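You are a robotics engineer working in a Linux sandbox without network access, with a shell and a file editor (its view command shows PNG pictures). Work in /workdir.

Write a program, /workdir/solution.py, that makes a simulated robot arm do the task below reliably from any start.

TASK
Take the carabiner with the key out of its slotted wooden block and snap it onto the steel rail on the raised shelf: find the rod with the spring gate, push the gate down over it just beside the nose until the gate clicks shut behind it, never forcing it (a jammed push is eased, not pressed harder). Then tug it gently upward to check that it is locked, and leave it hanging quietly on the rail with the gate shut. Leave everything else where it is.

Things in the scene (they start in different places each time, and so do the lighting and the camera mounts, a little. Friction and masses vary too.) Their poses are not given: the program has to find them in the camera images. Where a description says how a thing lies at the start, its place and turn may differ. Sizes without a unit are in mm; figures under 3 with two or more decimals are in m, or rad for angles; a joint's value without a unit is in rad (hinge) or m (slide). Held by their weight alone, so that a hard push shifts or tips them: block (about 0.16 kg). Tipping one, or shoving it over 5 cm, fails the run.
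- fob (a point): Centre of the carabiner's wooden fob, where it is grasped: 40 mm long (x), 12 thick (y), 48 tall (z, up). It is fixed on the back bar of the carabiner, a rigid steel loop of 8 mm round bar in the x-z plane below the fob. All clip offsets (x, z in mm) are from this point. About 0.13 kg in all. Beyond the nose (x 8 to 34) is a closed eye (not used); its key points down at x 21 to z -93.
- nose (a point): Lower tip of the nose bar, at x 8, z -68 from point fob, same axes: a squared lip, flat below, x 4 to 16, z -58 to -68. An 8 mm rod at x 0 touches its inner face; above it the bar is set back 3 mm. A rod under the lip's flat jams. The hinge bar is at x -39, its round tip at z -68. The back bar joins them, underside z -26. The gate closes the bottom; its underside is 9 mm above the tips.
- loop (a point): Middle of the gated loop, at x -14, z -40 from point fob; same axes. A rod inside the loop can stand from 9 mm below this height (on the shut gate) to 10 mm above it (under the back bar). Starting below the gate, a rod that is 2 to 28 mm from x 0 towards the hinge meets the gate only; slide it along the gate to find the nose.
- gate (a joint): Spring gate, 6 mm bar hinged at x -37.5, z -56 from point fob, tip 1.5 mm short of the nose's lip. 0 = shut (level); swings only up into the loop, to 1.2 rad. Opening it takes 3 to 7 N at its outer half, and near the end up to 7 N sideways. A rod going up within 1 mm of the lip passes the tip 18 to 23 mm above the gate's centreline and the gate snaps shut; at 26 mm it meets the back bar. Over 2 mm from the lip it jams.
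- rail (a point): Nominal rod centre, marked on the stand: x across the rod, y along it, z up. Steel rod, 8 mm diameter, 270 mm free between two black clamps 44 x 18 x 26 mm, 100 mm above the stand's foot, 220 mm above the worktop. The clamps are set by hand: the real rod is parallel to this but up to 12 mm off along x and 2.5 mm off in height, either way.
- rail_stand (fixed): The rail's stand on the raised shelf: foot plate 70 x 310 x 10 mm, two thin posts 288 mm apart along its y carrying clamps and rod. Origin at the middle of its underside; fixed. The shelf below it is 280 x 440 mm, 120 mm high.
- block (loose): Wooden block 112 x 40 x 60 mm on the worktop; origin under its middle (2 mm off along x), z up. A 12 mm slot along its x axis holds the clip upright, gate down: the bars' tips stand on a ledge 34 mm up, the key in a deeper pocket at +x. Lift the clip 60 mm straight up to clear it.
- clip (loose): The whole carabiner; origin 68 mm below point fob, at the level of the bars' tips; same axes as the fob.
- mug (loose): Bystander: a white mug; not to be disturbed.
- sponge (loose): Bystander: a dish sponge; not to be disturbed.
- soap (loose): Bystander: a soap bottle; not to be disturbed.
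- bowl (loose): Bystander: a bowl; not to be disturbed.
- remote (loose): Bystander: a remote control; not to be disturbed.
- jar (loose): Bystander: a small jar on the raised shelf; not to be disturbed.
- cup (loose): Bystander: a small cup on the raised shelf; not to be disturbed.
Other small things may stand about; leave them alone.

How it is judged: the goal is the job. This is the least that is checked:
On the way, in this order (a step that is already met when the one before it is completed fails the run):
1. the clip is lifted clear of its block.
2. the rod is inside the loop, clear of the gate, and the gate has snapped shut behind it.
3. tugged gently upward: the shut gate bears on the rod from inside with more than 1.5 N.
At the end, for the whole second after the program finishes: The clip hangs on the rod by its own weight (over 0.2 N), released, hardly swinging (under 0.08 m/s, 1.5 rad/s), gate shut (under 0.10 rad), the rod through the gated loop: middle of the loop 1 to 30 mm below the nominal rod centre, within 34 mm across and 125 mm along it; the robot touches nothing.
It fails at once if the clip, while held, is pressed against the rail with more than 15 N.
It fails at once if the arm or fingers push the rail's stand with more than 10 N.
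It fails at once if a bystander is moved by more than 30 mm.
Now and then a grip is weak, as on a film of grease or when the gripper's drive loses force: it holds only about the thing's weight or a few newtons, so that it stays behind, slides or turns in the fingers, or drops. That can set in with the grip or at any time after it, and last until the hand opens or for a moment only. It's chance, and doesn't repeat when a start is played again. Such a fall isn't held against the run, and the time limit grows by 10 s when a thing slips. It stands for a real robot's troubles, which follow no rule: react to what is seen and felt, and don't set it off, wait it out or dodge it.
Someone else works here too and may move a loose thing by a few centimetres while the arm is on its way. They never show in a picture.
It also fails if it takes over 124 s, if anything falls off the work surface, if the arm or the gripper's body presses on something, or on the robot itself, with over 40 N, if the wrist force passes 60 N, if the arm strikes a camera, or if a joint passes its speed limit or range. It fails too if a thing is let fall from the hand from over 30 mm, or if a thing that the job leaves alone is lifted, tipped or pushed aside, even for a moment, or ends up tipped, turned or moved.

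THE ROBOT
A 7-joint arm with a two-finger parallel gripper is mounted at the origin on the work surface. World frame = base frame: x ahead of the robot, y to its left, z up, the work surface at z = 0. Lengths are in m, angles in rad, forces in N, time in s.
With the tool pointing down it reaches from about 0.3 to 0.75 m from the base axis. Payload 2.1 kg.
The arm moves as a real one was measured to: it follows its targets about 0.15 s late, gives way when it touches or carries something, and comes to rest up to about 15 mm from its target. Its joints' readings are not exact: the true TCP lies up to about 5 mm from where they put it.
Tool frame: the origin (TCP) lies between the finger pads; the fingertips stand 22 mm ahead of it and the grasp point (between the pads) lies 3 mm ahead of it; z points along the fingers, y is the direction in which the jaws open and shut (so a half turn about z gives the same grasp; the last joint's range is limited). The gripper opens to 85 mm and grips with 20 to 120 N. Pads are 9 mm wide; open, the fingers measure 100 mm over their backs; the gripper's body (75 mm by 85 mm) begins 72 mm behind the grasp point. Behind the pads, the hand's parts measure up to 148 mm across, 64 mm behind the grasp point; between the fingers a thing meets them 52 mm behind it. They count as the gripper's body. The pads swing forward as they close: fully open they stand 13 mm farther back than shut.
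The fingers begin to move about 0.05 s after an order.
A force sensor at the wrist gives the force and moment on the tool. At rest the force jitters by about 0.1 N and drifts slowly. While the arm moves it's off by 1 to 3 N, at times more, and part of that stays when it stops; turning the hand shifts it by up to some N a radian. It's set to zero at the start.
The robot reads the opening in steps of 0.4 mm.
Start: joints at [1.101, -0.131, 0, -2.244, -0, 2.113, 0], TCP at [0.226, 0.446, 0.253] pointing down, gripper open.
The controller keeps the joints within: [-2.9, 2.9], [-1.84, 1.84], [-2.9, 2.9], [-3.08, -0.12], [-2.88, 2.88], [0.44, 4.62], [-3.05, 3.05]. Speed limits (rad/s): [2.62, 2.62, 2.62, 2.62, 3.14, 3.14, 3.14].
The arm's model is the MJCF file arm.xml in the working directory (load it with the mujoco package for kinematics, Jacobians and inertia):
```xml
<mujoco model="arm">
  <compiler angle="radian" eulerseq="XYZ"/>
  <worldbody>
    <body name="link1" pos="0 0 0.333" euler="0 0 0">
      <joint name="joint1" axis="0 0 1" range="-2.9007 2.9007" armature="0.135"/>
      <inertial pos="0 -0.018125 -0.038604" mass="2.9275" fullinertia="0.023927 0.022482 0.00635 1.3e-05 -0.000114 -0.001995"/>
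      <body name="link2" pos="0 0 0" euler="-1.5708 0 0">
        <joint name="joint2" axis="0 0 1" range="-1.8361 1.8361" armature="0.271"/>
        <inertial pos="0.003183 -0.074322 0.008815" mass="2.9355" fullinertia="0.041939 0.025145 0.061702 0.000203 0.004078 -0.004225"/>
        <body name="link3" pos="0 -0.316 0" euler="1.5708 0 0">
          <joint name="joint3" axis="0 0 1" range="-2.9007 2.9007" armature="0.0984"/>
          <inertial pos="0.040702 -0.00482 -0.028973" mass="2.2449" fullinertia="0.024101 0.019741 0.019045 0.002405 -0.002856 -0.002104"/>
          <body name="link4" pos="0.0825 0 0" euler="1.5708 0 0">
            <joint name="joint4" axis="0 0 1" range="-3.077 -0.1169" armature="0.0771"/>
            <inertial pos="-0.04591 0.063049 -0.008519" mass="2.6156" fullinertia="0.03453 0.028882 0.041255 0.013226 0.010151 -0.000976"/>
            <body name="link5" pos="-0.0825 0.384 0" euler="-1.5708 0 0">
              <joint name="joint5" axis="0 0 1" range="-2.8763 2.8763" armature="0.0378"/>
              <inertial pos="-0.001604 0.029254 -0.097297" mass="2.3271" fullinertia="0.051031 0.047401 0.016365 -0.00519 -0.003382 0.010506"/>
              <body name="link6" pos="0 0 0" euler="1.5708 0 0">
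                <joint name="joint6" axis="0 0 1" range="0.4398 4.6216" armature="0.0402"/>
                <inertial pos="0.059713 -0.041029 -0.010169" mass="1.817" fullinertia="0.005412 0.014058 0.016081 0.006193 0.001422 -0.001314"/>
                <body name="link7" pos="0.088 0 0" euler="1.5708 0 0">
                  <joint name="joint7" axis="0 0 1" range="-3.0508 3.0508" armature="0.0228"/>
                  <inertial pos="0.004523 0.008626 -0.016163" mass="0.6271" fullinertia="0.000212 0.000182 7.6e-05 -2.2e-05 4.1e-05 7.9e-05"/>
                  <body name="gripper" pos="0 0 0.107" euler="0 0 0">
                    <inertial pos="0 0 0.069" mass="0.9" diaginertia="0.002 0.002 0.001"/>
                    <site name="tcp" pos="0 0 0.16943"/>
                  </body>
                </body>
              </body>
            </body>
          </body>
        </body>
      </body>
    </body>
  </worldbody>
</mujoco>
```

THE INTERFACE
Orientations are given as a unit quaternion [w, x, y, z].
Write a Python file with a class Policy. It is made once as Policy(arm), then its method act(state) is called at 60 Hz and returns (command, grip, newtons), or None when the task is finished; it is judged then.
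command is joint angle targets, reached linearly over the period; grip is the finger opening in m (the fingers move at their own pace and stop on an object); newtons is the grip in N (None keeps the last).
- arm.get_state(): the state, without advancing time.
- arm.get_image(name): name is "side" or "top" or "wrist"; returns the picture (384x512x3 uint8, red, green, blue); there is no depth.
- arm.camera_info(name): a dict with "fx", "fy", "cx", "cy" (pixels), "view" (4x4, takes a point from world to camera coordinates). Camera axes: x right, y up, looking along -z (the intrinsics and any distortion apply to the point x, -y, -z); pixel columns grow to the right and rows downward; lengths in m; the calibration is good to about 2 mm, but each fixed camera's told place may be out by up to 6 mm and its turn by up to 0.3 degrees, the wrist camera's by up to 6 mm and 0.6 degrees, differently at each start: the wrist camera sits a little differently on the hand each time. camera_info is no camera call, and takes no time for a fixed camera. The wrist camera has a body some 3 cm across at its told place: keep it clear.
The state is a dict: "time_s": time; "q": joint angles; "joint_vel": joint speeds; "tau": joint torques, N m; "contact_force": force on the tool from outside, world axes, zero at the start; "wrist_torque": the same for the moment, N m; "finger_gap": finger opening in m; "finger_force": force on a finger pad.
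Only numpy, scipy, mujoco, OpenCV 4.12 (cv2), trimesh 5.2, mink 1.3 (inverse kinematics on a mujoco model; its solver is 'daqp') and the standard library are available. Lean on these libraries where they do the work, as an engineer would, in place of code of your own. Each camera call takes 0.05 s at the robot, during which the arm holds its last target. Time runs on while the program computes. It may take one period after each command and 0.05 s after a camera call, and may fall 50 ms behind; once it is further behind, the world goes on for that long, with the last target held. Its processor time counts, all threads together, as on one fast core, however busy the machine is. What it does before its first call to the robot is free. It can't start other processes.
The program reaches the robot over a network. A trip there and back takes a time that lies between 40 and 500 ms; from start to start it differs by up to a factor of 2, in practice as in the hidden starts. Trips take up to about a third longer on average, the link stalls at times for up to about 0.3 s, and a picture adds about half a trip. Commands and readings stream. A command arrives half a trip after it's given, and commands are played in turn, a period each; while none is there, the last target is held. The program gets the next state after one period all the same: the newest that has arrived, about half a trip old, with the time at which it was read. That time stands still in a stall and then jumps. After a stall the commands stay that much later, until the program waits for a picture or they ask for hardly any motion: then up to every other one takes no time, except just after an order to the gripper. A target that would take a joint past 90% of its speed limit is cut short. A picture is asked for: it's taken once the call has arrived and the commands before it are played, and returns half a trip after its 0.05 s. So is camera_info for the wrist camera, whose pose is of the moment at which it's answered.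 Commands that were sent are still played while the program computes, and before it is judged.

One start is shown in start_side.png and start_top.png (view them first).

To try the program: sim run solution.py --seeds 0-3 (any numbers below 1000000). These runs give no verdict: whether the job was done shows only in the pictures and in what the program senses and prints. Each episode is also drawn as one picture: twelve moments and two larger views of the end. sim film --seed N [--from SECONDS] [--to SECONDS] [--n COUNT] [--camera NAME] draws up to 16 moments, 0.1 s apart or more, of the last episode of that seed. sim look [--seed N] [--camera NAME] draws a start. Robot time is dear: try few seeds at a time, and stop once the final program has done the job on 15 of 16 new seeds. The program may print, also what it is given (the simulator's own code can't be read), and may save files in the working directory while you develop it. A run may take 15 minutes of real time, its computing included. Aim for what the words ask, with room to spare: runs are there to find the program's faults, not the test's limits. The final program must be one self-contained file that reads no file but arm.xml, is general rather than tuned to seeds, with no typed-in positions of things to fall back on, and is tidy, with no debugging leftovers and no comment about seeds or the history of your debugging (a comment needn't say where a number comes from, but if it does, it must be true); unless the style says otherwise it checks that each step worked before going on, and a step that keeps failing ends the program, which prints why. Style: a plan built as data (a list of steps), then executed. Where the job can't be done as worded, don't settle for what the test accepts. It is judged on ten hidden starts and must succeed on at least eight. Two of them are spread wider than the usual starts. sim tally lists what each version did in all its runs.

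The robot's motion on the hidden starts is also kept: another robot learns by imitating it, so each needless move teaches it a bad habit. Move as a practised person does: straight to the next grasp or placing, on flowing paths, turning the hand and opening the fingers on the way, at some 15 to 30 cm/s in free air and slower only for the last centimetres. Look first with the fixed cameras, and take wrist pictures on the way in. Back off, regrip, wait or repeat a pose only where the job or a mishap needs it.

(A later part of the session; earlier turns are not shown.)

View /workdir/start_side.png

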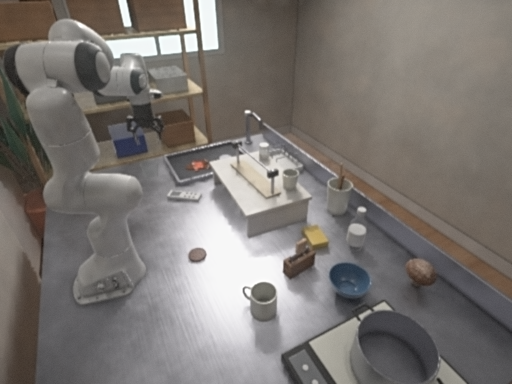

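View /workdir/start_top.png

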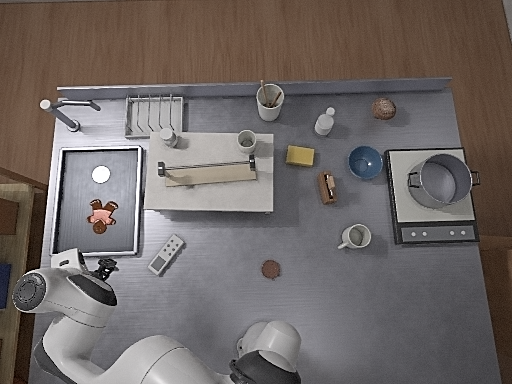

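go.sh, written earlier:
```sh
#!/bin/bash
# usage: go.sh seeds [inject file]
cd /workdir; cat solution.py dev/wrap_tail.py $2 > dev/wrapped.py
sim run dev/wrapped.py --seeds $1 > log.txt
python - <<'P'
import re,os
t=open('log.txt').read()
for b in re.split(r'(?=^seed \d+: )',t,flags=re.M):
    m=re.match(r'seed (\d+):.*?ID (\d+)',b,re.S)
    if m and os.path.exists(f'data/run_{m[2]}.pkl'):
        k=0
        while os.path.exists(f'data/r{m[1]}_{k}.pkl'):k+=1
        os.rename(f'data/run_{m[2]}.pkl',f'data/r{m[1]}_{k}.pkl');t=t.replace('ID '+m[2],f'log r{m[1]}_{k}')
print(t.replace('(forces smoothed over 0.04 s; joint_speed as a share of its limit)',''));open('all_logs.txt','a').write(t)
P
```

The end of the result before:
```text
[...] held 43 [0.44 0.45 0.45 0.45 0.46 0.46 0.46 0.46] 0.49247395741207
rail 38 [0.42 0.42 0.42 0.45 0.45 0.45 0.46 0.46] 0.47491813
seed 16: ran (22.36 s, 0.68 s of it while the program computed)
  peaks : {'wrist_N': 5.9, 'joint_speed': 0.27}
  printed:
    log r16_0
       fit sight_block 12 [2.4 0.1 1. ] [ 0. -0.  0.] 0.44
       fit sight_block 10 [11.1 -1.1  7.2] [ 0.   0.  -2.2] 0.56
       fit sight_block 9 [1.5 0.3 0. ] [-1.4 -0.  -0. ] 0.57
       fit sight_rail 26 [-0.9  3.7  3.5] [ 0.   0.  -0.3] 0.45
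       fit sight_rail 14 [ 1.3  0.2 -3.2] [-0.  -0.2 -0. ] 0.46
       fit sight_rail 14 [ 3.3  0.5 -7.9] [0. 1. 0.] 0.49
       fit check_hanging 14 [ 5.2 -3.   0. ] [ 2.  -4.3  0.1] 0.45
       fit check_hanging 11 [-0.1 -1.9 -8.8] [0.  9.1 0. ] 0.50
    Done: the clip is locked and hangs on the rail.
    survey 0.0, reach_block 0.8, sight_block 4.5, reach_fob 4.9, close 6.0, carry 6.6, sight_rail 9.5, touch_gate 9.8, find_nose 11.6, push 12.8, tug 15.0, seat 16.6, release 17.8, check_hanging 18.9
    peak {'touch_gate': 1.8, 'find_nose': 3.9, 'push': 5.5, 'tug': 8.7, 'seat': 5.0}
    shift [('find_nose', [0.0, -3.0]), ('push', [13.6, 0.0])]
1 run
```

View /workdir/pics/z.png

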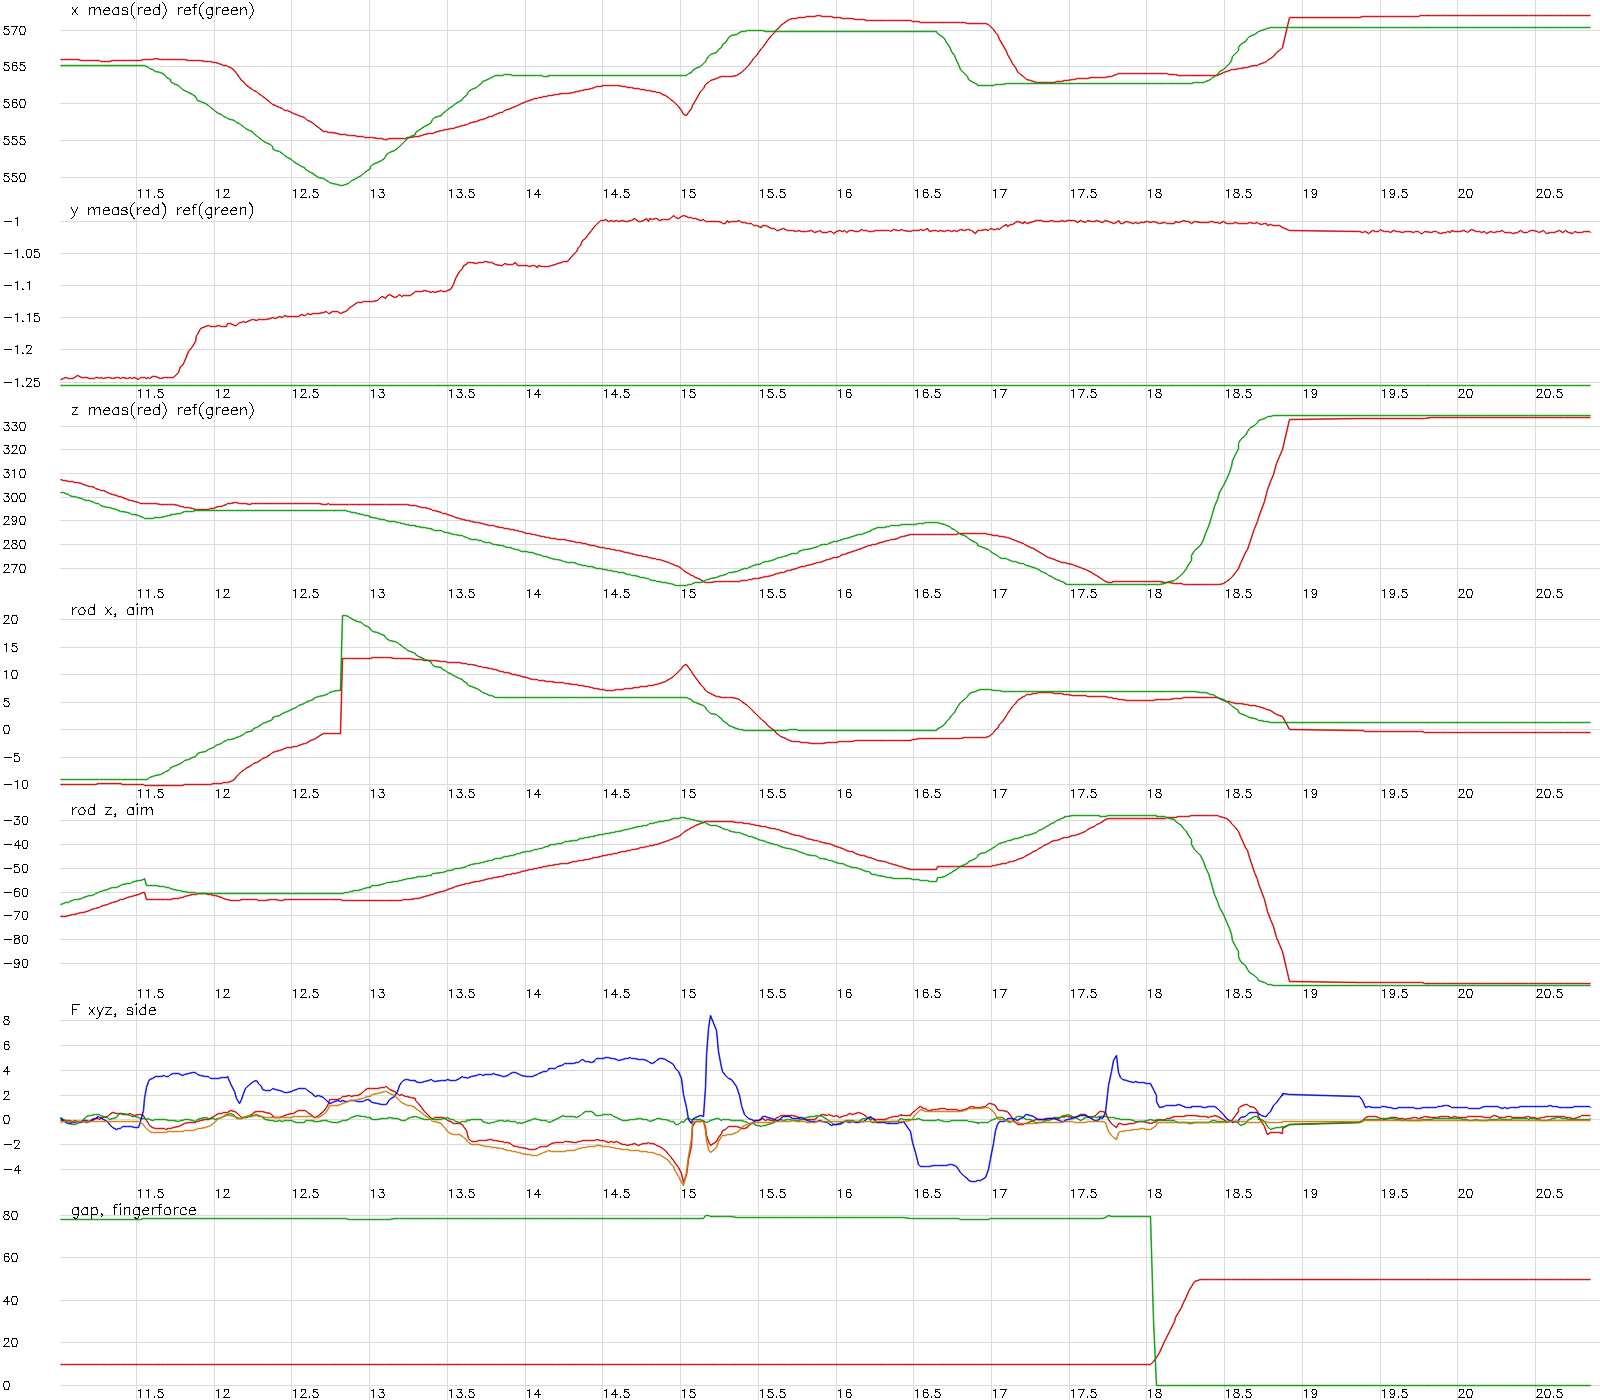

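```bash
cd /workdir && cat solution.py
```

```bash
cd /workdir && sim tally; cat dev/go.sh
```

```text
"""Take the carabiner out of its block, snap it onto the rail, tug it and leave it hanging.

The job is the list PLAN. Each step is a method of Policy; one that moves the hand yields once per control
period. A step that did not work raises Mishap, and REMEDIES lists the steps that follow each mishap.

Frames: `clip` has its origin at the fob's centre (x towards the nose, z up), `block` under the block's
middle, `rail` at the middle of the rod (x across it, z up). Lengths of parts are in mm, all else is SI.
The clip is taken to stand with its nose pointing away from the robot, within a quarter turn either way.
"""
import itertools
from collections import Counter, deque
from functools import cached_property

import cv2
import mink
import mujoco
import numpy as np
from numpy.linalg import inv, norm
from scipy.ndimage import convolve1d
from scipy.optimize import differential_evolution
from scipy.spatial.transform import Rotation

cv2.setNumThreads(1)

PLAN = ["survey", "reach_block", "sight_block", "reach_fob", "close", "carry", "sight_rail", "touch_gate",
        "find_nose", "push", "tug", "seat", "release", "check_hanging"]


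def plan_from(step):
    return PLAN[PLAN.index(step):]


REGRIP_IN_BLOCK = ["carry_back", "sight_slot", "put_back", "release"] + plan_from("sight_block")

# Mishap: (how often it may happen before the program gives up, the steps that follow it).
REMEDIES = {
    "block not seen": (1, ["clear_view"] + PLAN),
    "block moved": (3, plan_from("reach_block")),
    "grasp failed": (3, ["release"] + plan_from("sight_block")),
    "weak grip": (3, ["loosen"] + plan_from("close")),
    "clip left behind": (3, plan_from("reach_block")),
    "rail not seen": (1, ["widen_view"] + plan_from("sight_rail")),
    "missed the gate": (4, ["rise"] + plan_from("sight_rail")),
    "not locked": (4, ["ease_off", "inspect", "rise"] + plan_from("sight_rail")),
    "poor grip": (3, REGRIP_IN_BLOCK),
    "missed the slot": (3, REGRIP_IN_BLOCK),
    "slipped on the rail": (3, plan_from("seat")),
    "let go on the rail": (2, plan_from("release")),
    "lock not tested": (3, ["reach_fob", "close"] + plan_from("tug")),
    "clip dropped": (0, []),
    "stuck": (0, []),
}

DT = 1 / 60
MM = 1e-3

# The parts, in mm.
BLOCK = (112, 40, 60)
FOB = (40, 12, 48)
FOB_IN_BLOCK = (2, 0, 102)
FOB_SPOT, BAR_SPOT = (-20, 0, 12), (-30, 0, -18)   # on the fob and on the back bar, facing the wrist camera
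FOOT_PLATE, PLATE_HEIGHT = (70, 310), 130
CLAMP, CLAMP_Y, CLAMP_Z = (44, 18, 26), 144, 3.5
ROD_HEIGHT, BAR_RADIUS = 220, 4

# Heights of the rod's centre in the clip's frame; beside the nose's lip its x is 0.
ROD_CLEAR = -105 * MM
ROD_UNDER_GATE = -63 * MM
ROD_ON_GATE = -49 * MM
ROD_PAST_GATE = -38 * MM
ROD_AT_BACK = -30 * MM
ROD_AIM_X = -9 * MM   # where the gate first meets the rod

# Putting the clip back: the height of its place in the slot, in the clip's frame, while the key is above
# the block; and the offsets (x, y in mm) from that place for one try after another.
SLOT_CLEAR = -72 * MM
SLOT_TRIES = [(0, 0), (-3, 0), (-1, 2), (-1, -2)]

OPEN, EMPTY = 50 * MM, 3 * MM            # finger openings
GRIP_FORCE, JAM, PULL = 80.0, 8.0, 2.8   # N: on the pads, of a push that is eased, of a tug that counts
FAST, NEAR, SLOW = 0.28, 0.12, 0.02      # m/s: in free air, near things, in contact
LOOK_HEIGHT = 0.077    # of the hand above its grasp, for the picture before it
TRAVEL_HEIGHT = 0.37   # of the hand, at which the key clears the clamps
GIVE = 1.1 * MM        # how far the arm yields vertically, per newton
SEEN = 0.33            # least score of a model that counts as found in a picture
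WOODEN = 0.06          # least redness of wood against steel


class Mishap(Exception):
    """A step did not work: Mishap(key of REMEDIES, what was seen or felt)."""


def periods(seconds, kind, detail):
    """Count control periods for a step's loop; running out of them is a mishap."""
    yield from range(round(seconds / DT))
    raise Mishap(kind, detail)


# ---------------------------------------------------------------- geometry

def pose(x=0.0, y=0.0, z=0.0, roll=0.0, pitch=0.0, yaw=0.0):
    """A 4x4 transform; arrays of arguments give a stack of transforms."""
    values = np.stack(np.broadcast_arrays(x, y, z, roll, pitch, yaw), -1).astype(float)
    T = np.zeros(values.shape[:-1] + (4, 4))
    T[..., :3, :3] = Rotation.from_euler("xyz", values[..., 3:]).as_matrix()
    T[..., :3, 3] = values[..., :3]
    T[..., 3, 3] = 1
    return T


def at_height(T, z):
    return pose(z=z - T[2, 3]) @ T


def heading(T):
    return np.arctan2(T[1, 0], T[0, 0])


def distance(A, B):
    return norm(A[:3, 3] - B[:3, 3])


GRASP = pose(z=6 * MM, roll=np.pi)                               # the hand in the clip's frame
IN_SLOT = pose(*np.multiply(FOB_IN_BLOCK, MM))                   # the clip in the block's frame
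HANGING = pose(-3 * MM, 0, -ROD_AT_BACK)                         # the clip in the rod's frame, hanging level
ROLLED_OVER = pose(pitch=1.3) @ pose(31 * MM, 0, -ROD_AT_BACK)   # and hanging by its hinge corner


def box_edges(centre, size, eye):
    """The edges of an axis-aligned box (mm) that can be seen from `eye` (m, in the same frame)."""
    centre, half = np.array(centre) * MM, np.array(size) * MM / 2
    edges = []
    for along, side_a, side_b in itertools.product(range(3), (-1, 1), (-1, 1)):
        a, b = (along + 1) % 3, (along + 2) % 3
        if side_a * (eye[a] - centre[a]) > half[a] or side_b * (eye[b] - centre[b]) > half[b]:
            ends = np.zeros((2, 3))
            ends[:, along], ends[:, a], ends[:, b] = (-1, 1), side_a, side_b
            edges.append(centre + ends * half)
    return edges


def bar_edges(start, end, eye):
    """The two outline edges of a round 8 mm bar (ends in mm) as seen from `eye`."""
    ends = np.array([start, end]) * MM
    side = np.cross(ends[1] - ends[0], eye - ends[0])
    side *= BAR_RADIUS * MM / norm(side)
    return [ends + side, ends - side]


def fob_edges(eye):
    """The fob, less its rounded corners and what the back bar hides, and the back bar beside it."""
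    return box_edges((-0.25, 0, 1.75), (39.5, 12, 43.5), eye) + bar_edges((-38, 0, -22), (-24, 0, -22), eye)


def clip_edges(eye):
    """The same and the square knuckle of the hinge, which shows once the clip is out of its slot."""
    knuckle = np.array([(-37, -5.5, -61), (-45.5, -5.5, -61), (-45.5, 5.5, -61), (-37, 5.5, -61)]) * MM
    return fob_edges(eye) + [knuckle[k:k + 2] for k in range(3)]


# Spots (x, y, z, is wood) along the clip's top, either side of where the fob begins and ends.
CLIP_SPOTS = np.array([(x, y, z, wood) for y in (-1.5, 1.5) for x, z, wood in (
    (-34, -18, 0), (-25, -18, 0), (-22, -18, 0), (-20, -15, 1), (-20, -8, 1), (-20, 10, 1),
    (0, 24, 1), (14, 24, 1), (17.5, 24, 1), (21, 24, 0), (24, 24, 0))])


def finger_edges():
    """Outlines of both fingers in the hand's frame, at the opening OPEN."""
    one = np.array([[(-2, 25, 17), (-2, 32, 17)], [(-2, 25, 17), (-2, 26, -20)],
                    [(-12, 33.5, -25), (-12, 34.2, -41)], [(-12, 21.8, -60), (-12, 16.8, -74)],
                    [(-12, 31, -43), (-12, 36, -43)], [(-12, 36, -43), (-12, 39.5, -48)]]) * MM
    return np.concatenate([one, one * (1, -1, 1)])


# ---------------------------------------------------------------- vision

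class View:
    """One picture with its camera model, split into log brightness and two log colour ratios."""

    def __init__(self, rgb, info, camera):
        self.camera = camera
        self.lens = np.array([[info["fx"], 0, info["cx"]], [0, info["fy"], info["cy"]], [0, 0, 1]]) * (1, -1, -1)
        log = np.log(cv2.GaussianBlur(rgb.astype(np.float32), (0, 0), 0.7) + 8)
        self.bright = log.mean(2)
        self.red, self.yellow = log[..., 0] - log[..., 1], log[..., 1] - log[..., 2]
        colours = np.c_[self.red[::4, ::4].ravel(), self.yellow[::4, ::4].ravel()]
        strength = norm(colours, axis=1)
        tint = np.median(colours[strength <= np.quantile(strength, 0.6)], 0)   # of the light, on the grey things
        self.red -= tint[0]
        self.yellow -= tint[1]
        self.slopes = {}

    @property
    def matrix(self):
        return self.lens @ inv(self.camera)[:3]

    @cached_property
    def wood(self):
        """The redness of the pixels whose hue could be wood's, zero for the others."""
        return np.minimum(self.red, 2 * self.yellow).clip(0) * np.clip((2 * self.red + 0.15 - self.yellow) / 0.1, 0, 1)

    @cached_property
    def brown(self):
        return np.clip(self.wood / 0.15, 0, 1)

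    def eye(self, frame):
        return (inv(frame) @ self.camera)[:3, 3]

    def project(self, points, frame):
        h = np.c_[points, np.ones(len(points))] @ (self.matrix @ frame).T
        return h[:, :2] / h[:, 2:]

    def level(self, layer, z, grid):
        """A layer of the picture laid onto the level plane at height z."""
        plane = np.array([[grid.cell, 0, grid.corner[0]], [0, grid.cell, grid.corner[1]], [0, 0, z], [0, 0, 1]])
        return cv2.warpPerspective(layer, self.matrix @ plane, grid.size, borderMode=cv2.BORDER_REPLICATE,
                                   flags=cv2.INTER_LINEAR | cv2.WARP_INVERSE_MAP)

    def wood_at(self, point, frame):
        """How wood-coloured the picture is at a point (mm) of a model."""
        return cv2.getRectSubPix(self.wood, (5, 5), tuple(self.project(np.array([point]) * MM, frame)[0])).mean()

    def outline(self, centre, size, frame):
        """The outline of a box (mm), in pixels."""
        corners = np.array(list(itertools.product((-0.5, 0.5), repeat=3))) * size + centre
        return cv2.convexHull(self.project(corners * MM, frame).astype(np.float32))[:, 0]

    def likeness(self, boxes, frame):
        """Correlation of the picture's redness with (centre, size, redness) boxes, allowing a small shift."""
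        outlines = [self.outline(centre, size, frame) for centre, size, _ in boxes]
        low, high = np.vstack(outlines).min(0).astype(int) - 6, np.vstack(outlines).max(0).astype(int) + 6
        drawn = np.zeros((high - low)[::-1] * 4, np.float32)
        for outline, (_, _, redness) in zip(outlines, boxes):
            cv2.fillConvexPoly(drawn, ((outline - low) * 4).astype(np.int32), redness)
        drawn = cv2.resize(drawn, tuple(high - low), interpolation=cv2.INTER_AREA)
        patch = cv2.getRectSubPix(self.wood, tuple(high - low + 14), tuple((low + high - 1) / 2))
        return max(cv2.matchTemplate(patch, drawn, cv2.TM_CCOEFF_NORMED).max(), 0)

    def edge_score(self, edges, frames, blur):
        """For each frame, 0 to 1: how plainly the picture shows a model's edges when it is put there."""
        if blur not in self.slopes:
            smooth = cv2.GaussianBlur(np.dstack([self.bright, 3 * self.red, 3 * self.yellow]), (0, 0), blur)
            self.slopes[blur] = [cv2.Sobel(smooth, -1, *axis, scale=blur / 3) for axis in ((1, 0), (0, 1))]
        P = self.matrix @ frames
        ends = edges.reshape(-1, 3) @ P[:, :, :3].transpose(0, 2, 1) + P[:, None, :, 3]
        ends = (ends[..., :2] / ends[..., 2:]).reshape(-1, 2, 2).astype(np.float32)
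        run = ends[:, 1] - ends[:, 0]
        along, mean = np.linspace(0.1, 0.9, 8, dtype=np.float32), np.full(8, 1 / 8, np.float32)
        u, v = (ends[:, :1, k] + run[:, k:k + 1] * along for k in (0, 1))
        du, dv = (mean @ cv2.remap(slope, u, v, cv2.INTER_LINEAR) for slope in self.slopes[blur])
        contrast = norm(du * run[:, 1:] - dv * run[:, :1], axis=1) / (norm(run, axis=1) + 1)
        return (contrast / (contrast + 0.25)).reshape(len(frames), -1).mean(1)

    def spot_score(self, spots, frames):
        """For each frame, 0 to 1: the share of a model's (x, y, z, is wood) spots that show as they should."""
        h = np.c_[spots[:, :3] * MM, np.ones(len(spots))] @ (self.matrix @ frames).transpose(0, 2, 1)
        wood = cv2.remap(self.wood, (h[..., :2] / h[..., 2:]).astype(np.float32), None, cv2.INTER_LINEAR)
        return 1 - abs(np.clip(wood / WOODEN - 0.5, 0, 1) - spots[:, 3]).mean(1)

    def fit(self, edges, guess, effort=12, spots=None, **spans):
        """The pose, within +-spans of `guess`, that lays a model's edges on the picture's; and its score."""
        edges, limits = np.array(edges), np.array(list(spans.values()))

        def place(values):
            return guess @ pose(**dict(zip(spans, values)))

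        def score(frames, blur):
            return self.edge_score(edges, frames, blur) * (1 if spots is None else self.spot_score(spots, frames))

        best = np.zeros(len(spans))
        for blur, reach, popsize in ((2.0, limits, effort), (0.9, limits / 4, 8)):
            best = differential_evolution(
                lambda values: 0.02 * ((values.T / limits) ** 2).sum(1) - score(place(values), blur),
                np.c_[best - reach, best + reach], x0=best, strategy="randtobest1bin", maxiter=25, popsize=popsize,
                tol=0.002, mutation=(0.4, 0.9), recombination=0.9, rng=0, polish=False, updating="deferred",
                vectorized=True).x
        return place(best), score(place(best)[None], 0.9)[0]


class Grid:
    """A level raster in which rectangles of known size are looked for at a range of turns."""

    def __init__(self, centre, half, cell, yaws):
        self.corner, self.cell, self.yaws = np.subtract(centre, half), cell, yaws
        self.size = tuple((2 * np.broadcast_to(half, 2) / cell).astype(int))
        self.points = self.corner + cell * np.stack(np.indices(self.size[::-1])[::-1], -1)

    @classmethod
    def workspace(cls, cell, turn_step):
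        return cls((0.47, 0), (0.37, 0.7), cell, np.radians(np.arange(-90, 90, turn_step)))

    @classmethod
    def around(cls, frame, half, cell, turn):
        return cls(frame[:2, 3], half, cell, heading(frame) + np.linspace(-turn, turn, 9))

    def contrast(self, layer, size, border, offsets=(0,)):
        """For each turn and place: the layer's mean inside the rectangles (mm) less its mean around them."""
        half, cell = np.array(size[:2]) / 2, self.cell / MM
        scores = []
        for yaw in self.yaws:
            turn = pose(yaw=yaw)[:2, :2]
            nx, ny = np.ceil(abs(turn) @ (half + border + (0, max(offsets))) / cell).astype(int)
            local = np.stack(np.meshgrid(np.arange(-nx, nx + 1), np.arange(-ny, ny + 1)), -1) * cell @ turn
            outside = np.min([(abs(local - (0, y)) - half).max(-1) for y in offsets], 0)
            inner = np.clip(0.5 - outside / cell, 0, 1)
            ring = np.clip(0.5 - (outside - border) / cell, 0, 1) - inner
            scores.append(cv2.filter2D(layer, -1, (inner / inner.sum() - ring / ring.sum()).astype(np.float32)))
        radius = norm(self.points, axis=-1)
        return np.array(scores) * ((radius > 0.27) & (radius < 0.8))

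    def peaks(self, scores, z):
        """(pose, score) of the separate best places, best first."""
        while True:
            k, row, column = np.unravel_index(scores.argmax(), scores.shape)
< truncated lines 315-571 >
...oints, blend=0.5, until=lambda: False):
        for self.reference in smooth_path(self.reference, waypoints, blend):
            yield
            self.check_grip()
            if until():
                return

    def pause(self, seconds, until=lambda: False):
        for _ in range(round(seconds / DT)):
            if until():
                return
            yield

    def brake(self):
        while norm(self.velocity) > 0.002:
            self.reference = pose(*self.velocity * 0.8 * DT) @ self.reference
            yield

    def steer(self, x, z, speed):
        """One period of moving the reference towards having the site at (x, z) in the clip's frame.

        Callers aim only a few mm beyond what is felt. That limits the stretch of the arm's spring,
        and so the force, however late the readings come.
        """
        dx, dz = np.clip((self.aimed - (x, z)) / 0.08, -speed, speed)
        velocity = self.velocity + 0.3 * (self.site[:3, :3] @ (dx, 0, dz) - self.velocity)
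        self.reference = pose(*velocity * DT) @ self.reference
        yield
        self.check_grip()

    def descend(self, x, start, near):
        """Line up at height `start`, come down to `near` and leave the hand creeping on."""
        if self.aimed[1] > near - 5 * MM:
            yield from self.move([(self.hand_at(x, start), NEAR)], 0.3)
        path = [(self.hand_at(x, start), NEAR), (self.hand_at(x, near), 0.08), (self.hand_at(x, near + 0.01), SLOW)]
        yield from self.move(path, 0.3, until=lambda: self.aimed[1] > near or self.press > 5)

    def draw_up(self, height):
        """Come up gently until the rod is at `height` (True) or the shut gate holds the clip back (False)."""
        for _ in periods(6, "stuck", "the clip does not come back up"):
            z = self.felt[1]
            if z < height or self.press < -PULL:
                return z < height
            yield from self.steer(-2 * MM, z - 6 * MM, SLOW)

    # ------------------------------------------------------------ the steps of the plan

    def survey(self):
        if self.mount is None:
            self.wrist_info = self.arm.camera_info("wrist")
            self.mount = inv(self.wrist_info["view"] @ self.hand)
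        top, side = self.look("top"), self.look("side")
        if self.rail is None:
            self.rail, score = find_rail(top)
            if score < 0.04:
                raise Mishap("stuck", f"no rail in the top picture, score {score:.2f}")
        self.block, score = find_block(top, side)
        if score < SEEN:
            raise Mishap("block not seen", f"score {score:.2f} from the fixed cameras")

    def reach_block(self):
        """Over the shelf to above the fob, turning the hand and setting the fingers on the way."""
        self.opening = OPEN
        start, goal = self.reference, pose(z=LOOK_HEIGHT) @ self.block @ IN_SLOT @ GRASP
        waypoints = [goal]
        if norm(start[:2, 3] - goal[:2, 3]) > 0.12:
            x, y = 0.75 * start[:2, 3] + 0.25 * goal[:2, 3]
            risen = pose(x, y, 0.31, roll=np.pi, yaw=0.75 * heading(start) + 0.25 * heading(goal))
            waypoints = [risen, at_height(goal, 0.29), goal]
        yield from self.move([(waypoint, FAST) for waypoint in waypoints], 0.7)

    def sight_block(self):
        view = self.look("wrist")
        if not self.centred:
            fingers, _ = view.fit(finger_edges(), self.hand, x=6 * MM, y=8 * MM, z=6 * MM)
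            self.mount = pose(y=-(inv(self.hand) @ fingers)[1, 3]) @ self.mount
            view.camera, self.centred = self.hand @ self.mount, True
        expected = self.block
        self.block, score = refine_block(view, expected)
        if score < SEEN:
            raise Mishap("block not seen", f"score {score:.2f} from the wrist")
        if distance(expected, self.block) > 0.04:
            raise Mishap("block moved", f"by {distance(expected, self.block) / MM:.0f} mm")
        guess = self.block @ IN_SLOT
        self.clip, _ = view.fit(fob_edges(view.eye(guess)), guess, 20, x=7 * MM, y=7 * MM, roll=0.12)
        if not stands_upright(view, self.clip):
            raise Mishap("clip dropped", "it does not stand in its block")
        self.clip[:3, :3] = self.block[:3, :3]

    def reach_fob(self):
        goal = self.clip @ GRASP
        self.zero_force()
        yield from self.move([(pose(z=0.052) @ goal, 0.15), (pose(z=0.02) @ goal, 0.15), (goal, 0.07)], 0.35,
                             until=lambda: self.press > 6)
        if self.press > 6:
            raise Mishap("let go on the rail" if self.pushed else "grasp failed", "the fingers met something")

    def close(self):
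        self.opening = 0.0
        yield from self.pause(1.3, until=lambda: self.state["finger_force"] > GRIP_FORCE / 2
                              or self.state["finger_gap"] < EMPTY)
        if not 7 * MM < self.state["finger_gap"] < 16 * MM:
            raise Mishap("let go on the rail" if self.pushed else "grasp failed",
                         f"the fingers stopped at {self.state['finger_gap'] / MM:.0f} mm")
        self.held, self.holding, self.tries = inv(GRASP), True, 0
        self.tare = self.tare - (0, 0, Servo.CLIP_WEIGHT, 0, 0, 0)

    def carry(self):
        """Straight up out of the slot, then in an arc over the nearer clamp to just above the rod."""
        self.site = self.rail
        start, goal = self.reference, self.hand_at(ROD_AIM_X, ROD_CLEAR)
        way = goal[:2, 3] - start[:2, 3]
        top = pose(*way * max(1 - (CLAMP_Y * MM + 0.12) / norm(way), 0)) @ at_height(start, TRAVEL_HEIGHT)
        path = [(pose(z=0.02) @ start, NEAR), (pose(z=0.07) @ start, 0.2), (pose(z=0.16) @ start, FAST), (top, FAST),
                (at_height(goal, TRAVEL_HEIGHT), FAST), (goal, 0.2)]
        yield from self.move(path, 0.7, until=lambda: self.grip_weak and distance(self.reference, start) < 0.03)
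        if distance(self.reference, start) < 0.03:
            raise Mishap("weak grip", f"{self.state['finger_force']:.0f} N on the pads")

    def sight_rail(self):
        """Find the rod and the clip in one picture, so that the camera's errors cancel."""
        view = self.look("wrist")
        rail, score = refine_rail(view, self.rail)
        if score < SEEN:
            raise Mishap("rail not seen", f"score {score:.2f} from the wrist")
        self.rail, clip = rail, self.see_held_clip(view)
        self.site = self.rail @ pose(y=np.clip((inv(self.rail) @ clip)[1, 3], -0.03, 0.03))
        slip = GRASP @ self.held
        if not -0.02 < slip[2, 3] < 0.007 or abs(slip[0, 2]) > 0.4:
            raise Mishap("poor grip", f"slid by {slip[2, 3] / MM:.0f} mm and turned by {slip[0, 2]:.2f} rad")
        if self.tries >= (1 if self.grip_weak else 2):
            raise Mishap("poor grip", f"{self.tries} failed tries, {self.state['finger_force']:.0f} N on the pads")
        self.tries += 1

    def touch_gate(self):
        """Lower the clip until the gate rests on the rod."""
        near = ROD_UNDER_GATE - 11 * MM
        self.zero_force()
        yield from self.descend(ROD_AIM_X, ROD_CLEAR + 3 * MM, near)
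        for _ in periods(4, "missed the gate", "the hand does not get down to the rod"):
            z = self.felt[1]
            if self.press > (1.8 if z > near else 4):
                break
            if z > ROD_UNDER_GATE + 10 * MM:
                raise Mishap("missed the gate", "nothing felt where the rod should be")
            yield from self.steer(ROD_AIM_X, max(near, z) + 8 * MM, SLOW)
        if z < near:
            raise Mishap("missed the gate", "the clip met something too soon")
        self.site = self.site @ pose(z=ROD_UNDER_GATE - z)

    def find_nose(self):
        """Slide the gate along the rod, pressing lightly, until the nose's lip stops it."""
        for _ in periods(4, "missed the gate", "the gate does not slide along the rod"):
            x = self.felt[0]
            if x > ROD_AIM_X and self.side_press > 1.0 + 0.2 * self.press:
                break
            if x > 6 * MM:
                raise Mishap("missed the gate", "the nose was not felt where it should be")
            yield from self.steer(x + 8 * MM, ROD_UNDER_GATE + 2.5 * GIVE, 0.015)
        self.site = self.site @ pose(x=-x)

    def push(self):
        """Push the gate down over the rod, leaning on the nose, until it clicks shut and the force falls."""
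        self.pushed, overdue = True, 0
        for _ in periods(5, "not locked", "no click"):
            z, press = self.felt[1], self.press
            if z > ROD_PAST_GATE and press < 2:
                return
            overdue += z > ROD_PAST_GATE + 2 * MM
            if press > JAM or overdue > 0.6 / DT:
                raise Mishap("not locked", f"the push jammed at {press:.0f} N")
            lead = min(max(press, 2) * GIVE + 6 * MM, 10 * MM)
            yield from self.steer(6 * MM, min(z + lead, ROD_AT_BACK - 3 * MM + press * GIVE), 0.016)

    def tug(self):
        """Pull up until the shut gate bears on the rod."""
        firm = 0
        for _ in periods(5, "not locked", "the tug makes no headway"):
            z = self.felt[1]
            firm = firm + 1 if self.press < -PULL else 0
            if firm > 8 and z > ROD_ON_GATE + 5 * MM:
                raise Mishap("not locked", "the tug met something too soon")
            if firm > 8:
                self.site, self.tested = self.site @ pose(z=ROD_ON_GATE - z), True
                return
            if z < ROD_ON_GATE - 8 * MM:
                raise Mishap("not locked", "the tug met too little resistance")
            yield from self.steer(0, max(min(z, ROD_ON_GATE) - 4.5 * GIVE, z - 8 * MM), SLOW)

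    def seat(self):
        """Hand the weight to the rod, in the corner between nose and back bar, where the clip balances."""
        for _ in periods(4, "not locked", "the back bar did not come to rest on the rod"):
            z, press = self.felt[1], self.press
            if z > ROD_AT_BACK + 6 * MM or press > (0.9 if z > ROD_AT_BACK - 5 * MM else 3.5):
                break
            yield from self.steer(7 * MM, min(max(z, ROD_AT_BACK) + 2 * GIVE, z + 10 * MM), 0.04)
        if z < ROD_AT_BACK - 12 * MM:
            raise Mishap("not locked", "something other than the back bar is on the rod")
        yield from self.brake()

    def release(self):
        self.opening, self.holding = OPEN, False
        clip = self.site @ HANGING if self.pushed else self.block @ IN_SLOT
        yield from self.pause(0.25)
        clear = at_height(self.reference, max(self.reference[2, 3], clip[2, 3] + 0.05))
        yield from self.move([(clear, 0.18), (pose(z=LOOK_HEIGHT) @ clip @ GRASP, 0.18)])

    def check_hanging(self):
        view = self.look("wrist")
        guess = self.site @ HANGING
        self.clip, _ = view.fit(clip_edges(view.eye(guess)), guess, 20, x=8 * MM, y=10 * MM, roll=0.2, pitch=0.2)
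        if stands_upright(view, self.clip):
            if not self.tested:
                self.clip[:3, :3] = self.site[:3, :3]
                self.site = self.clip @ inv(HANGING)
                raise Mishap("lock not tested", "the clip hangs on the rail")
            return
        guess = self.site @ ROLLED_OVER
        self.clip, _ = view.fit(fob_edges(view.eye(guess)), guess, 30, x=10 * MM, y=15 * MM, z=10 * MM, pitch=0.4)
        if view.wood_at(FOB_SPOT, self.clip) < WOODEN:
            raise Mishap("clip dropped", "it is not to be seen on the rail")
        if not self.tested:
            raise Mishap("stuck", "the clip hangs with its fob to one side, so its lock cannot be tested")
        yield from self.pause(1.5)   # having rolled over, it swings for about a second

    # ------------------------------------------------------------ the steps after a mishap

    def clear_view(self):
        """Go back to where the arm started, out of the fixed cameras' way."""
        if distance(self.reference, self.home) > 0.1:
            yield from self.move([(at_height(T, TRAVEL_HEIGHT), FAST) for T in (self.reference, self.home)], 0.7)

    def widen_view(self):
        yield from self.move([(pose(z=0.06) @ self.reference, NEAR)])

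    def loosen(self):
        """Stand the clip on its ledge again and open the fingers a little."""
        yield from self.move([(self.clip @ GRASP, 0.06)], 0.3)
        self.opening, self.holding = OPEN / 2, False
        yield from self.pause(1.3, until=lambda: self.state["finger_gap"] > 0.4 * OPEN)

    def ease_off(self):
        yield from self.draw_up(ROD_UNDER_GATE)
        yield from self.brake()

    def inspect(self):
        """See on which side of the gate the rod is."""
        self.site = self.rail @ pose(y=(inv(self.rail) @ self.site)[1, 3])
        self.see_held_clip(self.look("wrist"))
        if self.felt[1] > ROD_ON_GATE - 9 * MM:
            raise Mishap("slipped on the rail", "the rod is inside the loop")

    def rise(self):
        if self.pushed and not (yield from self.draw_up(ROD_UNDER_GATE - 6 * MM)):
            self.site = self.site @ pose(z=ROD_ON_GATE - self.felt[1])
            raise Mishap("slipped on the rail", "the gate holds the rod after all")
        self.pushed = False
        yield from self.move([(at_height(self.reference, self.hand_at(0, ROD_CLEAR)[2, 3]), 0.08)], 0.3)

    def carry_back(self):
        self.site = self.block @ IN_SLOT
        start, goal = self.reference, self.hand_at(0, SLOT_CLEAR)
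        if norm(start[:2, 3] - goal[:2, 3]) > 0.05:
            waypoints = [at_height(start, TRAVEL_HEIGHT + 0.01), at_height(goal, TRAVEL_HEIGHT + 0.01), goal]
        else:
            waypoints = [at_height(start, goal[2, 3]), goal]
        yield from self.move([(waypoint, 0.2) for waypoint in waypoints], 0.7)

    def sight_slot(self):
        """The block as seen before the grasp is the more exact, so it is kept unless it has plainly moved."""
        view = self.look("wrist")
        block, score = refine_block(view, self.block, self.see_held_clip(view))
        if score > SEEN + 0.2 and distance(block, self.block) > 6 * MM:
            self.block = block
        x, y = SLOT_TRIES[self.mishaps["missed the slot"]]
        self.site = self.block @ pose(x * MM, y * MM) @ IN_SLOT

    def put_back(self):
        """Lower the clip into its slot until it stands on the ledge."""
        self.zero_force()
        yield from self.descend(0, SLOT_CLEAR + 3 * MM, SLOT_CLEAR + 10 * MM)
        for _ in periods(8, "missed the slot", "the clip does not go down"):
            z, landed = self.felt[1], self.press > 2.2
            if landed or z > 7 * MM:
                break
            yield from self.steer(0, z + 9 * MM, SLOW)
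        for _ in range(12):
            yield from self.steer(0, z + GIVE, 0.05)
        yield from self.brake()
        if not landed:
            self.see_held_clip(self.look("wrist"))
        if self.felt[1] < -15 * MM:
            raise Mishap("missed the slot", f"the clip stands {-self.felt[1] / MM:.0f} mm too high")
```

```text
versions 1-2: 18 runs
version 3, dev/ex1.py: 2 runs, on seeds 0-1; peak wrist force 1 N, highest fall 0 mm, largest shift of a thing to be left alone 0 mm
version 4, dev/ex2.py: 1 runs, on seeds 0; peak wrist force 6 N, highest fall 0 mm, largest shift of a thing to be left alone 0 mm
version 5, dev/ex3.py: 2 runs, on seeds 0-1; peak wrist force 14 N, highest fall 7 mm, largest shift of a thing to be left alone 0 mm
version 6, dev/wrapped.py: 4 runs, on seeds 0-3; peak wrist force 2 N, highest fall 0 mm, largest shift of a thing to be left alone 0 mm
version 7, dev/wrapped.py: 1 runs, on seeds 2; peak wrist force 8 N, highest fall 2 mm, largest shift of a thing to be left alone 0 mm
version 8, dev/wrapped.py: 8 runs, on seeds 3-10; peak wrist force 6 N, highest fall 0 mm, largest shift of a thing to be left alone 0 mm
version 9, dev/wrapped.py: 4 runs, on seeds 3-6; peak wrist force 8 N, highest fall 15 mm, largest shift of a thing to be left alone 0 mm
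version 10, dev/wrapped.py: 3 runs, on seeds 7-9; peak wrist force 6 N, highest fall 0 mm, largest shift of a thing to be left alone 0 mm
version 11, dev/wrapped.py: 4 runs, on seeds 10-13; peak wrist force 7 N, highest fall 7 mm, largest shift of a thing to be left alone 24 mm
version 12, dev/wrapped.py: 5 runs, on seeds 2,10,13-15; peak wrist force 6 N, highest fall 45 mm, largest shift of a thing to be left alone 0 mm
version 13, dev/wrapped.py: 3 runs, on seeds 4,10,12; peak wrist force 8 N, highest fall 8 mm, largest shift of a thing to be left alone 0 mm
version 14, dev/wrapped.py: 1 runs, on seeds 16; peak wrist force 6 N, highest fall 3 mm, largest shift of a thing to be left alone 0 mm
The program as it stands hasn't run.
#!/bin/bash
# usage: go.sh seeds [inject file]
cd /workdir; cat solution.py dev/wrap_tail.py $2 > dev/wrapped.py
sim run dev/wrapped.py --seeds $1 > log.txt
python - <<'P'
import re,os
t=open('log.txt').read()
for b in re.split(r'(?=^seed \d+: )',t,flags=re.M):
    m=re.match(r'seed (\d+):.*?ID (\d+)',b,re.S)
    if m and os.path.exists(f'data/run_{m[2]}.pkl'):
        k=0
        while os.path.exists(f'data/r{m[1]}_{k}.pkl'):k+=1
        os.rename(f'data/run_{m[2]}.pkl',f'data/r{m[1]}_{k}.pkl');t=t.replace('ID '+m[2],f'log r{m[1]}_{k}')
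print(t.replace('(forces smoothed over 0.04 s; joint_speed as a share of its limit)',''));open('all_logs.txt','a').write(t)
P
```

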